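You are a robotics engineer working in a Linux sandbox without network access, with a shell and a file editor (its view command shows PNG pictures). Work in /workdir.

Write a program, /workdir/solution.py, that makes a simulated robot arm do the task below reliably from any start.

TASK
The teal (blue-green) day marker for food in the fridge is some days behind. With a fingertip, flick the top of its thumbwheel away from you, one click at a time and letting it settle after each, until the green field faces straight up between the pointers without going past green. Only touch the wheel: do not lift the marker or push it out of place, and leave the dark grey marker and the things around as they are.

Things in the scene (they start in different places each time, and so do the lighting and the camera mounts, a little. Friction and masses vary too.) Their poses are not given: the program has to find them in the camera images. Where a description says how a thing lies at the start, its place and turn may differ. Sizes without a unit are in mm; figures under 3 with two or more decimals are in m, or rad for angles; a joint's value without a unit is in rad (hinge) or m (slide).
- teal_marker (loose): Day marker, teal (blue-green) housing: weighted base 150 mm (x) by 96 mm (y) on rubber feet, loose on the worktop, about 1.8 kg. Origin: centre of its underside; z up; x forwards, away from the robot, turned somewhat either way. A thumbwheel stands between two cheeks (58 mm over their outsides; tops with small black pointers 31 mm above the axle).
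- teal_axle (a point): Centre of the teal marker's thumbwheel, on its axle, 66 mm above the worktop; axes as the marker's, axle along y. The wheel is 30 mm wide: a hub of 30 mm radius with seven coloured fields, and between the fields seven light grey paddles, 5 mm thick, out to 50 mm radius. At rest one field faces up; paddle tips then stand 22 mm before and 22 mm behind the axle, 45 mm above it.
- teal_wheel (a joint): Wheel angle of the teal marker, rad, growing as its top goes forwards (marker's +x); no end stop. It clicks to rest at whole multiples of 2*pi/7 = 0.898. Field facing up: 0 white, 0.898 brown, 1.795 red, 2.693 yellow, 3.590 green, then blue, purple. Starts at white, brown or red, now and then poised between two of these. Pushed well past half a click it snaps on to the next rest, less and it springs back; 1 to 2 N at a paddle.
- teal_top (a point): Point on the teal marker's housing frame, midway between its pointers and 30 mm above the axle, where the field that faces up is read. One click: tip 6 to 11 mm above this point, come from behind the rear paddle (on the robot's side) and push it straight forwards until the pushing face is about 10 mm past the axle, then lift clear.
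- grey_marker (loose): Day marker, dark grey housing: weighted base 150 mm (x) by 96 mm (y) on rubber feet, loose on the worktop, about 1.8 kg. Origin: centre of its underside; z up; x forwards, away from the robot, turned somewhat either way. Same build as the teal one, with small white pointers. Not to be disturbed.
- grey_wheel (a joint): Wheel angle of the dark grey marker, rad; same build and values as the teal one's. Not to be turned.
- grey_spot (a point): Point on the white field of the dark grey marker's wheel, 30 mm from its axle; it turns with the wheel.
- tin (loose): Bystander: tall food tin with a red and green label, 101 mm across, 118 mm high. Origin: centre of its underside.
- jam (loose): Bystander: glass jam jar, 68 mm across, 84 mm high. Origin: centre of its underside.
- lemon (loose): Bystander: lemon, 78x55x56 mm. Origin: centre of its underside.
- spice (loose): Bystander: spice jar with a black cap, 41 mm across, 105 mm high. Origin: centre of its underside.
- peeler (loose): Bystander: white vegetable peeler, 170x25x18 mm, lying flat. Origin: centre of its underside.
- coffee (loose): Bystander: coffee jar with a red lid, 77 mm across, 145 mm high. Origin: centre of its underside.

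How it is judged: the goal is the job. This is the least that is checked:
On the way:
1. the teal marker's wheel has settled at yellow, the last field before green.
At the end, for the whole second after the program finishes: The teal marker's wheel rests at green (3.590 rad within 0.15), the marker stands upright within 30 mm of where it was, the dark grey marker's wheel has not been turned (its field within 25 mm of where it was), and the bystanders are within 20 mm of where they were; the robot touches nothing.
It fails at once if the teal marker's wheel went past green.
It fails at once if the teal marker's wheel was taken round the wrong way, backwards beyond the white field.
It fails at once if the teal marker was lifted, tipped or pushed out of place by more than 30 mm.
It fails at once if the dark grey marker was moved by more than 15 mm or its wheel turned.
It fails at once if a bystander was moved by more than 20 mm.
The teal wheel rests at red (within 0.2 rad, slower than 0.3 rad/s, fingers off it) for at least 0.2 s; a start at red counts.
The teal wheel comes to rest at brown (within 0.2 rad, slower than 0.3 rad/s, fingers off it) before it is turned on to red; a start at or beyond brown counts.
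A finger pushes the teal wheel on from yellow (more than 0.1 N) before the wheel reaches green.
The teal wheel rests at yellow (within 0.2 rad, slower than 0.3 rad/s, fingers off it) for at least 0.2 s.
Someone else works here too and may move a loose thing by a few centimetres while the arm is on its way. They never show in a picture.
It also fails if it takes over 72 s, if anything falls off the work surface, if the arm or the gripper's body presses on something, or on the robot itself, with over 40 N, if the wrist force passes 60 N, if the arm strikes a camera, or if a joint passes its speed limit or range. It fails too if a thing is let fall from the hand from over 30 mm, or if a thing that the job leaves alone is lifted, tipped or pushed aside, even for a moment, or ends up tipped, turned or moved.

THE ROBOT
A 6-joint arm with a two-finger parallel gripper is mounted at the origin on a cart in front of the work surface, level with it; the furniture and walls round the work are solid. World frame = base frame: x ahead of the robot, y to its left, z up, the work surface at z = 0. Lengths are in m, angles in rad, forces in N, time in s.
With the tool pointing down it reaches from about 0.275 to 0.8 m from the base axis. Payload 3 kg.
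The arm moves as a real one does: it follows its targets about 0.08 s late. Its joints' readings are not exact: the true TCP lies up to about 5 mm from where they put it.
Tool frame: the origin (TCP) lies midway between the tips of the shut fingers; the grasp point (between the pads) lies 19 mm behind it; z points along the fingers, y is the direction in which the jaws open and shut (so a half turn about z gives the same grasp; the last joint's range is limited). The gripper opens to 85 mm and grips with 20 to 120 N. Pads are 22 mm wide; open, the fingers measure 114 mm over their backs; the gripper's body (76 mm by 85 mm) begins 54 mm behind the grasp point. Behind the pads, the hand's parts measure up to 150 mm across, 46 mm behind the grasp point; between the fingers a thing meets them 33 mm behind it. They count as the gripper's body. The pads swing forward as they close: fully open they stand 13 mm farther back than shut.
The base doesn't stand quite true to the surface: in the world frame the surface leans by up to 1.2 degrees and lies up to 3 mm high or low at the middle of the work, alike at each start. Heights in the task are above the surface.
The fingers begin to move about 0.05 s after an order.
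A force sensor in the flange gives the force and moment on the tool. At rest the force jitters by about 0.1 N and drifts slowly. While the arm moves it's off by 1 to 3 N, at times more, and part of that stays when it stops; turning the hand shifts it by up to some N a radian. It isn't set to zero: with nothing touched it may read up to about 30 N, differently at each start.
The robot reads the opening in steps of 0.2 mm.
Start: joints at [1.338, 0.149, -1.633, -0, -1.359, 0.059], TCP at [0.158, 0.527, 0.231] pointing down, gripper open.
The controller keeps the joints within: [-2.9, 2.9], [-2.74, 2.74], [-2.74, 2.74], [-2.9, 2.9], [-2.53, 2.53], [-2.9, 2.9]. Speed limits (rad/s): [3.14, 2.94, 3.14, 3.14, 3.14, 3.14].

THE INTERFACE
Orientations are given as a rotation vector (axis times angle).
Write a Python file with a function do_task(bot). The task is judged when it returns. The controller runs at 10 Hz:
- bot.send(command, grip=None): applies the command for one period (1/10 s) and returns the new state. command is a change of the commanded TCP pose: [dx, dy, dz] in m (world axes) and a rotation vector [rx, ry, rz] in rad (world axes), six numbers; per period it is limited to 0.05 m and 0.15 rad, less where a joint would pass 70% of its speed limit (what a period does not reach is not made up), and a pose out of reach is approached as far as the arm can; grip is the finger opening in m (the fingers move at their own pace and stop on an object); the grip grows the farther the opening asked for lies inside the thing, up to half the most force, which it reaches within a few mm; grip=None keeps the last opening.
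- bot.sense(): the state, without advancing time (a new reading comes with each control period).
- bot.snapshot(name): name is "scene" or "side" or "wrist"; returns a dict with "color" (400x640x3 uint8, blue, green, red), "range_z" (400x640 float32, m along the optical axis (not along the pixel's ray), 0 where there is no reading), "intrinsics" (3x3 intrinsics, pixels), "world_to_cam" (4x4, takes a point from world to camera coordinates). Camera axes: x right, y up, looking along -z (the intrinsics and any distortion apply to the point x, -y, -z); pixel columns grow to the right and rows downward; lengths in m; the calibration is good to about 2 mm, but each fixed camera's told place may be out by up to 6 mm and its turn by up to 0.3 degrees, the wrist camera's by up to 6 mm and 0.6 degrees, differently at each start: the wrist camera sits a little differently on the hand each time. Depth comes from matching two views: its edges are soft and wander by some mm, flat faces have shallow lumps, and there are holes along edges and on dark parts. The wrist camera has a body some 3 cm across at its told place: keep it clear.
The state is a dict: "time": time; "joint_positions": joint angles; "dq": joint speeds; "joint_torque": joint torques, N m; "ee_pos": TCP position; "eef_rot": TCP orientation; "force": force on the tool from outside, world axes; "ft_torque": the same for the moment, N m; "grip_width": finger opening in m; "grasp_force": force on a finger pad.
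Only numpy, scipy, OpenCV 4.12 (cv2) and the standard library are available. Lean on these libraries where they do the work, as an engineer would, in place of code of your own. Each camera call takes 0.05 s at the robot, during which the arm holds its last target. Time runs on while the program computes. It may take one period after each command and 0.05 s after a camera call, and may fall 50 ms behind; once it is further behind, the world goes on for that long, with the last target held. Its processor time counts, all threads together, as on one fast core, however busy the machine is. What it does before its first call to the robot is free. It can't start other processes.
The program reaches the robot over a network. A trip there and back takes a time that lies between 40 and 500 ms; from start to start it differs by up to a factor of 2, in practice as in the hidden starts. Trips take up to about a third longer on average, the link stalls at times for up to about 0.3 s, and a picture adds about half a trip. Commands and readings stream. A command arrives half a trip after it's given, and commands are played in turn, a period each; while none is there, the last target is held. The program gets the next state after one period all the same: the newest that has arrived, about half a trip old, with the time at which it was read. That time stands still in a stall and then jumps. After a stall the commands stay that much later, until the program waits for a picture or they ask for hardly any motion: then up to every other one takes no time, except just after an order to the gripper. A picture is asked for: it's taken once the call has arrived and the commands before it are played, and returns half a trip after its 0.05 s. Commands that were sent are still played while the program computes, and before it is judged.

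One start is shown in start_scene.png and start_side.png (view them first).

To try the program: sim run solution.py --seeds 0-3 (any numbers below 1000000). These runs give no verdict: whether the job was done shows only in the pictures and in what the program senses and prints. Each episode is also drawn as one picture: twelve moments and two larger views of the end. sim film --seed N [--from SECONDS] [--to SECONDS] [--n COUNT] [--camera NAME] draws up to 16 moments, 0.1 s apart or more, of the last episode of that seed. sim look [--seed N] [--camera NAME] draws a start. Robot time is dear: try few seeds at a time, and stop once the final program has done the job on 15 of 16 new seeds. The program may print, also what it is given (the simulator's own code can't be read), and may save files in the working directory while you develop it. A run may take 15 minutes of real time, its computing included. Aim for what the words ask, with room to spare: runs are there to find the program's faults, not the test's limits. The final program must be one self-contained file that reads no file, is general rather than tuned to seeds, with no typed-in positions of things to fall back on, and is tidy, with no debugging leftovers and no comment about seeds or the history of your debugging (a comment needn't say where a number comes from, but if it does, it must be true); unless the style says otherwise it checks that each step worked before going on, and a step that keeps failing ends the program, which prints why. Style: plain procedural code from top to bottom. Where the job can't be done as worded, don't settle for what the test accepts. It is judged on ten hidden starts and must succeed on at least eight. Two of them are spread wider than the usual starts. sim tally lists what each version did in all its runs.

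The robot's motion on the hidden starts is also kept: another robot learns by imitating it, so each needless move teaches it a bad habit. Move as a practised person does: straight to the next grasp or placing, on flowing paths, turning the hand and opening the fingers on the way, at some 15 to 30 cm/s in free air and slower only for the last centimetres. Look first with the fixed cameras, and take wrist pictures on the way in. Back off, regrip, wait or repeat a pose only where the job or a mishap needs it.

View /workdir/start_scene.png

View /workdir/start_side.png

```bash
cd /workdir; ls -la; sim --help; sim run --help; sim look --help; sim film --help; nproc; python3 -c "import matplotlib"
```

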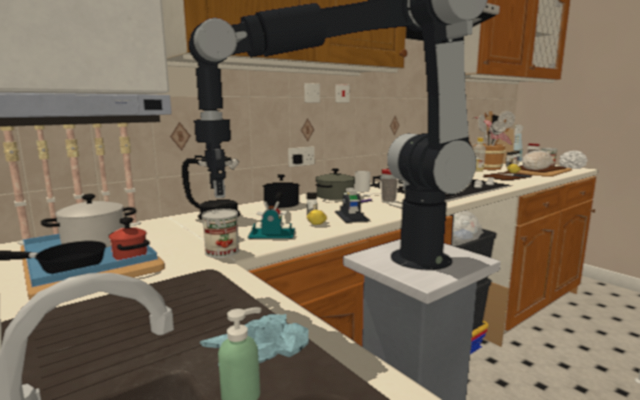

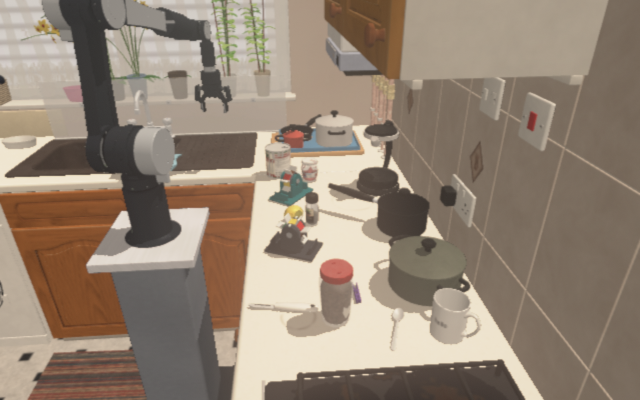

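```text
total 588
drwxr-xr-x  3 agent agent   4096 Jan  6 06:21 .
drwxr-xr-x 23 root  root    4096 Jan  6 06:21 ..
drwxr-xr-x  2 agent agent   4096 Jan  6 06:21 pics
-rw-r--r--  1 agent agent 303285 Jan  1  1970 start_scene.png
-rw-r--r--  1 agent agent 280680 Jan  1  1970 start_side.png
usage: sim [-h] {run,look,film,tally} ...

positional arguments:
  {run,look,film,tally}

options:
  -h, --help            show this help message and exit
usage: sim run [-h] [--seeds SEEDS] [--film] program

positional arguments:
  program

options:
  -h, --help     show this help message and exit
  --seeds SEEDS
  --film
usage: sim look [-h] [--seed SEED] [--camera CAMERA]

options:
  -h, --help       show this help message and exit
  --seed SEED
  --camera CAMERA
usage: sim film [-h] [--seed SEED] [--from START] [--to STOP] [--n N]
                [--camera CAMERA]

options:
  -h, --help       show this help message and exit
  --seed SEED
  --from START
  --to STOP
  --n N
  --camera CAMERA
4
Traceback (most recent call last):
  File "<string>", line 1, in <module>
    import matplotlib
ModuleNotFoundError: No module named 'matplotlib'
```

```bash
cd /workdir; mkdir -p d; cat > cap.py <<'E'
import numpy as np, pickle, time
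def do_task(bot):
    s=bot.sense(); print(s)
    out={n:bot.snapshot(n) for n in ("scene","side","wrist")}
    out['s']=s
    for n in ("scene","side","wrist"): print(n,out[n].keys(),out[n]['intrinsics'],np.linalg.inv(out[n]['world_to_cam']))
    pickle.dump(out,open('/workdir/d/cap_%d.pkl'%(time.time()*1000%1e9),'wb'))
    for i in range(3): print(bot.send([0]*6)['time'])
E
sim run cap.py --seeds 0-5; ls d pics
```

```text
seed 0: ran (3.29 s)
  peaks (forces smoothed over 0.04 s; joint_speed as a share of its limit): {'wrist_N': 0.02, 'joint_speed': 0.0}
  printed:
    {'time': 0.0, 'joint_positions': array([ 1.33790528e+00,  1.49595511e-01, -1.63353482e+00,  8.36090320e-05,
           -1.35950193e+00,  5.88839365e-02]), 'dq': array([ 0.00078608, -0.00055142, -0.0017533 , -0.00047187, -0.00133459,
            0.00038934]), 'joint_torque': array([-2.73202376e-01, -2.49119897e+01,  2.02293240e+01, -7.11071279e-01,
            9.32715945e-03,  3.39415090e-03]), 'ee_pos': array([0.1581204 , 0.52652592, 0.23076019]), 'eef_rot': array([ 2.52030601e+00,  1.87452766e+00, -1.33297363e-03]), 'force': array([  6.3624663 ,  12.03542891, -20.14701637]), 'ft_torque': array([ 0.31190164, -0.3845219 , -0.13028654]), 'grasp_force': 0.0, 'grip_width': 0.0855}
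    scene dict_keys(['color', 'range_z', 'intrinsics', 'world_to_cam']) [[407.92868035   0.         320.8767341 ]
     [  0.         407.92868035 197.51338407]
     [  0.           0.           1.        ]] [[-0.6290867   0.15719138 -0.76127577 -0.67081903]
     [-0.77728955 -0.13781228  0.61386377  0.88860533]
     [-0.00841906  0.97790523  0.20887909  0.39522764]
     [ 0.          0.          0.          1.        ]]
    side dict_keys(['color', 'range_z', 'intrinsics', 'world_to_cam']) [[434.92742361   0.         313.07756587]
     [  0.         434.92742361 202.71578432]
     [  0.           0.           1.        ]] [[ 0.99463896  0.07437578 -0.0718441   0.40475055]
     [-0.09879157  0.47816455 -0.87269633 -1.17361283]
     [-0.03055417  0.87511537  0.4829488   0.71964213]
     [ 0.          0.          0.          1.        ]]
    wrist dict_keys(['color', 'range_z', 'intrinsics', 'world_to_cam']) [[312.48285896   0.         316.79886417]
     [  0.         312.48285896 203.87355482]
     [  0.           0.           1.        ]] [[ 9.57503945e-01  2.77355571e-01  7.91206883e-02  1.77347225e-01]
     [-2.88419741e-01  9.21244446e-01  2.61003303e-01  5.93894156e-01]
     [-4.98774671e-04 -2.72731660e-01  9.62090013e-01  3.72539433e-01]
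     [ 0.00000000e+00  0.00000000e+00  0.00000000e+00  1.00000000e+00]]
    1.45
    1.525
    1.7
seed 1: ran (3.49 s)
  peaks (forces smoothed over 0.04 s; joint_speed as a share of its limit): {'wrist_N': 0.02, 'joint_speed': 0.0}
  printed:
    {'time': 0.0, 'joint_positions': array([ 1.33791277e+00,  1.49602377e-01, -1.63354526e+00,  7.61518769e-05,
           -1.35949981e+00,  5.89037524e-02]), 'dq': array([-2.32424298e-04,  1.66552921e-04, -1.53606730e-03,  7.98174383e-05,
            1.49957979e-03,  1.67445675e-03]), 'joint_torque': array([-2.71350035e-01, -2.49231908e+01,  2.02335517e+01, -7.09802741e-01,
            1.87662796e-02,  7.93188102e-03]), 'ee_pos': array([0.15811778, 0.52652263, 0.23075164]), 'eef_rot': array([ 2.52030376e+00,  1.87450493e+00, -1.34387088e-03]), 'force': array([  1.73888967, -11.61149687,  -5.19889784]), 'ft_torque': array([-0.12481935,  0.0447817 , -0.12843333]), 'grasp_force': 0.0, 'grip_width': 0.0855}
    scene dict_keys(['color', 'range_z', 'intrinsics', 'world_to_cam']) [[407.92868035   0.         320.8767341 ]
     [  0.         407.92868035 197.51338407]
     [  0.           0.           1.        ]] [[-0.60984391  0.17548552 -0.77284878 -0.65461981]
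     [-0.79240543 -0.1183233   0.59840892  0.90702687]
     [ 0.01356609  0.9773456   0.21121442  0.39743297]
     [ 0.          0.          0.          1.        ]]
    side dict_keys(['color', 'range_z', 'intrinsics', 'world_to_cam']) [[434.92742361   0.         313.07756587]
     [  0.         434.92742361 202.71578432]
     [  0.           0.           1.        ]] [[ 0.99654217  0.05852041 -0.05898361  0.42259886]
     [-0.08060566  0.50866095 -0.85718538 -1.16827396]
     [-0.02016018  0.85897579  0.51161916  0.74256257]
     [ 0.          0.          0.          1.        ]]
    wrist dict_keys(['color', 'range_z', 'intrinsics', 'world_to_cam']) [[312.48285896   0.         316.79886417]
     [  0.         312.48285896 203.87355482]
     [  0.           0.           1.        ]] [[ 9.57503998e-01  2.77355393e-01  7.91206677e-02  1.77343171e-01]
     [-2.88419564e-01  9.21244475e-01  2.61003394e-01  5.93895824e-01]
     [-4.98779246e-04 -2.72731742e-01  9.62089990e-01  3.72540503e-01]
     [ 0.00000000e+00  0.00000000e+00  0.00000000e+00  1.00000000e+00]]
    1.525
    1.6167
    1.8083
seed 2: ran (3.03 s)
  peaks (forces smoothed over 0.04 s; joint_speed as a share of its limit): {'wrist_N': 0.02, 'joint_speed': 0.0}
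  printed:
    {'time': 0.0, 'joint_positions': array([ 1.33792285e+00,  1.49602633e-01, -1.63354044e+00,  8.29104117e-05,
           -1.35950796e+00,  5.89097627e-02]), 'dq': array([-0.00041609, -0.00075301,  0.00065824,  0.00067252,  0.00078592,
           -0.00069364]), 'joint_torque': array([-2.73171690e-01, -2.49307203e+01,  2.02289902e+01, -7.11241564e-01,
            1.01022378e-02, -6.17563334e-03]), 'ee_pos': array([0.15811027, 0.5265241 , 0.23075354]), 'eef_rot': array([ 2.52030348e+00,  1.87450991e+00, -1.35485334e-03]), 'force': array([ -0.47743272,  -4.31143051, -17.32628955]), 'ft_torque': array([ 0.13678465,  0.24255654, -0.06286128]), 'grasp_force': 0.0, 'grip_width': 0.0855}
    scene dict_keys(['color', 'range_z', 'intrinsics', 'world_to_cam']) [[407.92868035   0.         320.8767341 ]
     [  0.         407.92868035 197.51338407]
     [  0.           0.           1.        ]] [[-0.61593747  0.18183504 -0.7665227  -0.67538455]
     [-0.78752517 -0.11665283  0.60514149  0.88843517]
     [ 0.02061888  0.97638524  0.21505052  0.40387658]
     [ 0.          0.          0.          1.        ]]
    side dict_keys(['color', 'range_z', 'intrinsics', 'world_to_cam']) [[434.92742361   0.         313.07756587]
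     [  0.         434.92742361 202.71578432]
     [  0.           0.           1.        ]] [[ 0.995648    0.06466879 -0.06710441  0.42762137]
     [-0.08985385  0.47510048 -0.87533184 -1.17340046]
     [-0.02472532  0.87755198  0.47884358  0.73766803]
     [ 0.          0.          0.          1.        ]]
    wrist dict_keys(['color', 'range_z', 'intrinsics', 'world_to_cam']) [[312.48285896   0.         316.79886417]
     [  0.         312.48285896 203.87355482]
     [  0.           0.           1.        ]] [[ 9.57503903e-01  2.77355692e-01  7.91207652e-02  1.77329972e-01]
     [-2.88419878e-01  9.21244411e-01  2.61003273e-01  5.93897229e-01]
     [-4.98819555e-04 -2.72731654e-01  9.62090015e-01  3.72537832e-01]
     [ 0.00000000e+00  0.00000000e+00  0.00000000e+00  1.00000000e+00]]
    1.225
    1.325
    1.3667
seed 3: ran (3.08 s)
  peaks (forces smoothed over 0.04 s; joint_speed as a share of its limit): {'wrist_N': 0.02, 'joint_speed': 0.0}
  printed:
    {'time': 0.0, 'joint_positions': array([ 1.33791559e+00,  1.49601285e-01, -1.63354793e+00,  8.20590342e-05,
           -1.35948973e+00,  5.88998049e-02]), 'dq': array([-0.00065865,  0.00064281, -0.00011718,  0.0009657 , -0.00039747,
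           -0.00034777]), 'joint_torque': array([-2.80320975e-01, -2.49433706e+01,  2.02270658e+01, -7.01658395e-01,
            1.41330681e-02, -1.24757169e-03]), 'ee_pos': array([0.15811498, 0.52652552, 0.23075063]), 'eef_rot': array([ 2.52030653e+00,  1.87451779e+00, -1.33947138e-03]), 'force': array([5.72267578, 0.07940004, 0.73445572]), 'ft_torque': array([-0.00065311, -0.07558784, -0.03480984]), 'grasp_force': 0.0, 'grip_width': 0.0855}
    scene dict_keys(['color', 'range_z', 'intrinsics', 'world_to_cam']) [[407.92868035   0.         320.8767341 ]
     [  0.         407.92868035 197.51338407]
     [  0.           0.           1.        ]] [[-0.60623931  0.18849206 -0.77262193 -0.66578403]
     [-0.79414192 -0.09147303  0.60080887  0.90017336]
     [ 0.04257363  0.97780541  0.20514399  0.40785383]
     [ 0.          0.          0.          1.        ]]
    side dict_keys(['color', 'range_z', 'intrinsics', 'world_to_cam']) [[434.92742361   0.         313.07756587]
     [  0.         434.92742361 202.71578432]
     [  0.           0.           1.        ]] [[ 0.99626141  0.02882084 -0.08144052  0.40453763]
     [-0.08501668  0.4944948  -0.86501275 -1.17590465]
     [ 0.01534152  0.86870263  0.49509634  0.73466794]
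     [ 0.          0.          0.          1.        ]]
    wrist dict_keys(['color', 'range_z', 'intrinsics', 'world_to_cam']) [[312.48285896   0.         316.79886417]
     [  0.         312.48285896 203.87355482]
     [  0.           0.           1.        ]] [[ 9.57503859e-01  2.77355836e-01  7.91207993e-02  1.77342216e-01]
     [-2.88420027e-01  9.21244366e-01  2.61003268e-01  5.93896199e-01]
     [-4.98810987e-04 -2.72731659e-01  9.62090013e-01  3.72540639e-01]
     [ 0.00000000e+00  0.00000000e+00  0.00000000e+00  1.00000000e+00]]
    1.225
    1.3833
    1.475
seed 4: ran (3.33 s)
  peaks (forces smoothed over 0.04 s; joint_speed as a share of its limit): {'wrist_N': 0.02, 'joint_speed': 0.0}
  printed:
    {'time': 0.0, 'joint_positions': array([ 1.33791453e+00,  1.49602692e-01, -1.63354256e+00,  8.80661457e-05,
           -1.35949825e+00,  5.88992942e-02]), 'dq': array([-0.0001114 ,  0.00025569, -0.00069729, -0.00051631, -0.0007863 ,
            0.00073969]), 'joint_torque': array([-2.74661366e-01, -2.49373479e+01,  2.02270275e+01, -7.07854171e-01,
            2.46311104e-03, -4.69693323e-03]), 'ee_pos': array([0.15811358, 0.52652523, 0.23075221]), 'eef_rot': array([ 2.52030947e+00,  1.87451645e+00, -1.35088827e-03]), 'force': array([-14.35859221,  -1.29408464,  -4.28970901]), 'ft_torque': array([ 0.01043493,  0.44804226, -0.15606268]), 'grasp_force': 0.0, 'grip_width': 0.0855}
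    scene dict_keys(['color', 'range_z', 'intrinsics', 'world_to_cam']) [[407.92868035   0.         320.8767341 ]
     [  0.         407.92868035 197.51338407]
     [  0.           0.           1.        ]] [[-0.61733605  0.19185178 -0.76294764 -0.65916498]
     [-0.78625822 -0.1179841   0.60652928  0.91115389]
     [ 0.02634803  0.97430624  0.22368087  0.41908209]
     [ 0.          0.          0.          1.        ]]
    side dict_keys(['color', 'range_z', 'intrinsics', 'world_to_cam']) [[434.92742361   0.         313.07756587]
     [  0.         434.92742361 202.71578432]
     [  0.           0.           1.        ]] [[ 0.99634141  0.03400115 -0.07840735  0.4116231 ]
     [-0.08496192  0.49319997 -0.86575705 -1.16699429]
     [ 0.00923376  0.86925124  0.49428435  0.74323211]
     [ 0.          0.          0.          1.        ]]
    wrist dict_keys(['color', 'range_z', 'intrinsics', 'world_to_cam']) [[312.48285896   0.         316.79886417]
     [  0.         312.48285896 203.87355482]
     [  0.           0.           1.        ]] [[ 9.57503944e-01  2.77355575e-01  7.91206834e-02  1.77346010e-01]
     [-2.88419744e-01  9.21244465e-01  2.61003231e-01  5.93895503e-01]
     [-4.98790625e-04 -2.72731590e-01  9.62090033e-01  3.72540971e-01]
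     [ 0.00000000e+00  0.00000000e+00  0.00000000e+00  1.00000000e+00]]
    1.4417
    1.6167
    1.7167
seed 5: ran (3.25 s)
  peaks (forces smoothed over 0.04 s; joint_speed as a share of its limit): {'wrist_N': 0.02, 'joint_speed': 0.0}
  printed:
    {'time': 0.0, 'joint_positions': array([ 1.33791615e+00,  1.49594749e-01, -1.63354451e+00,  7.06343448e-05,
           -1.35949682e+00,  5.88898808e-02]), 'dq': array([ 0.00044979,  0.00146132, -0.00099641, -0.00117344,  0.00034741,
            0.00036618]), 'joint_torque': array([-2.73816450e-01, -2.49530034e+01,  2.02184718e+01, -7.03917137e-01,
            1.70509391e-04,  3.95417170e-03]), 'ee_pos': array([0.15811807, 0.52652446, 0.23075647]), 'eef_rot': array([ 2.52028907e+00,  1.87453004e+00, -1.32475561e-03]), 'force': array([  2.6737164 , -14.12682348,  -2.79129134]), 'ft_torque': array([-0.83602039, -0.27589556,  0.58621689]), 'grasp_force': 0.0, 'grip_width': 0.0855}
    scene dict_keys(['color', 'range_z', 'intrinsics', 'world_to_cam']) [[407.92868035   0.         320.8767341 ]
     [  0.         407.92868035 197.51338407]
     [  0.           0.           1.        ]] [[-0.61035583  0.15440503 -0.77693298 -0.66390452]
     [-0.79209703 -0.11038439  0.60033123  0.91628045]
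     [ 0.00693289  0.98182197  0.18967752  0.3959983 ]
     [ 0.          0.          0.          1.        ]]
    side dict_keys(['color', 'range_z', 'intrinsics', 'world_to_cam']) [[434.92742361   0.         313.07756587]
     [  0.         434.92742361 202.71578432]
     [  0.           0.           1.        ]] [[ 0.99718406  0.05809291 -0.04742536  0.433392  ]
     [-0.06949464  0.47814249 -0.87552856 -1.17868036]
     [-0.02818592  0.87635893  0.48083322  0.72847247]
     [ 0.          0.          0.          1.        ]]
    wrist dict_keys(['color', 'range_z', 'intrinsics', 'world_to_cam']) [[312.48285896   0.         316.79886417]
     [  0.         312.48285896 203.87355482]
     [  0.           0.           1.        ]] [[ 9.57503892e-01  2.77355788e-01  7.91205685e-02  1.77332438e-01]
     [-2.88419918e-01  9.21244471e-01  2.61003019e-01  5.93896446e-01]
     [-4.98688181e-04 -2.72731354e-01  9.62090100e-01  3.72537537e-01]
     [ 0.00000000e+00  0.00000000e+00  0.00000000e+00  1.00000000e+00]]
    1.4583
    1.5667
    1.675
seed 0 drawn, picture: /workdir/pics/film_6_0.png
seed 1 drawn, picture: /workdir/pics/film_6_1.png
seed 2 drawn, picture: /workdir/pics/film_6_2.png
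seed 3 drawn, picture: /workdir/pics/film_6_3.png
seed 4 drawn, picture: /workdir/pics/film_6_4.png
seed 5 drawn, picture: /workdir/pics/film_6_5.png
6 run
d:
cap_216518477.pkl
cap_216518611.pkl
cap_216519183.pkl
cap_216519591.pkl
cap_216542390.pkl
cap_216542521.pkl

pics:
film_6_0.png
film_6_1.png
film_6_2.png
film_6_3.png
film_6_4.png
film_6_5.png
```

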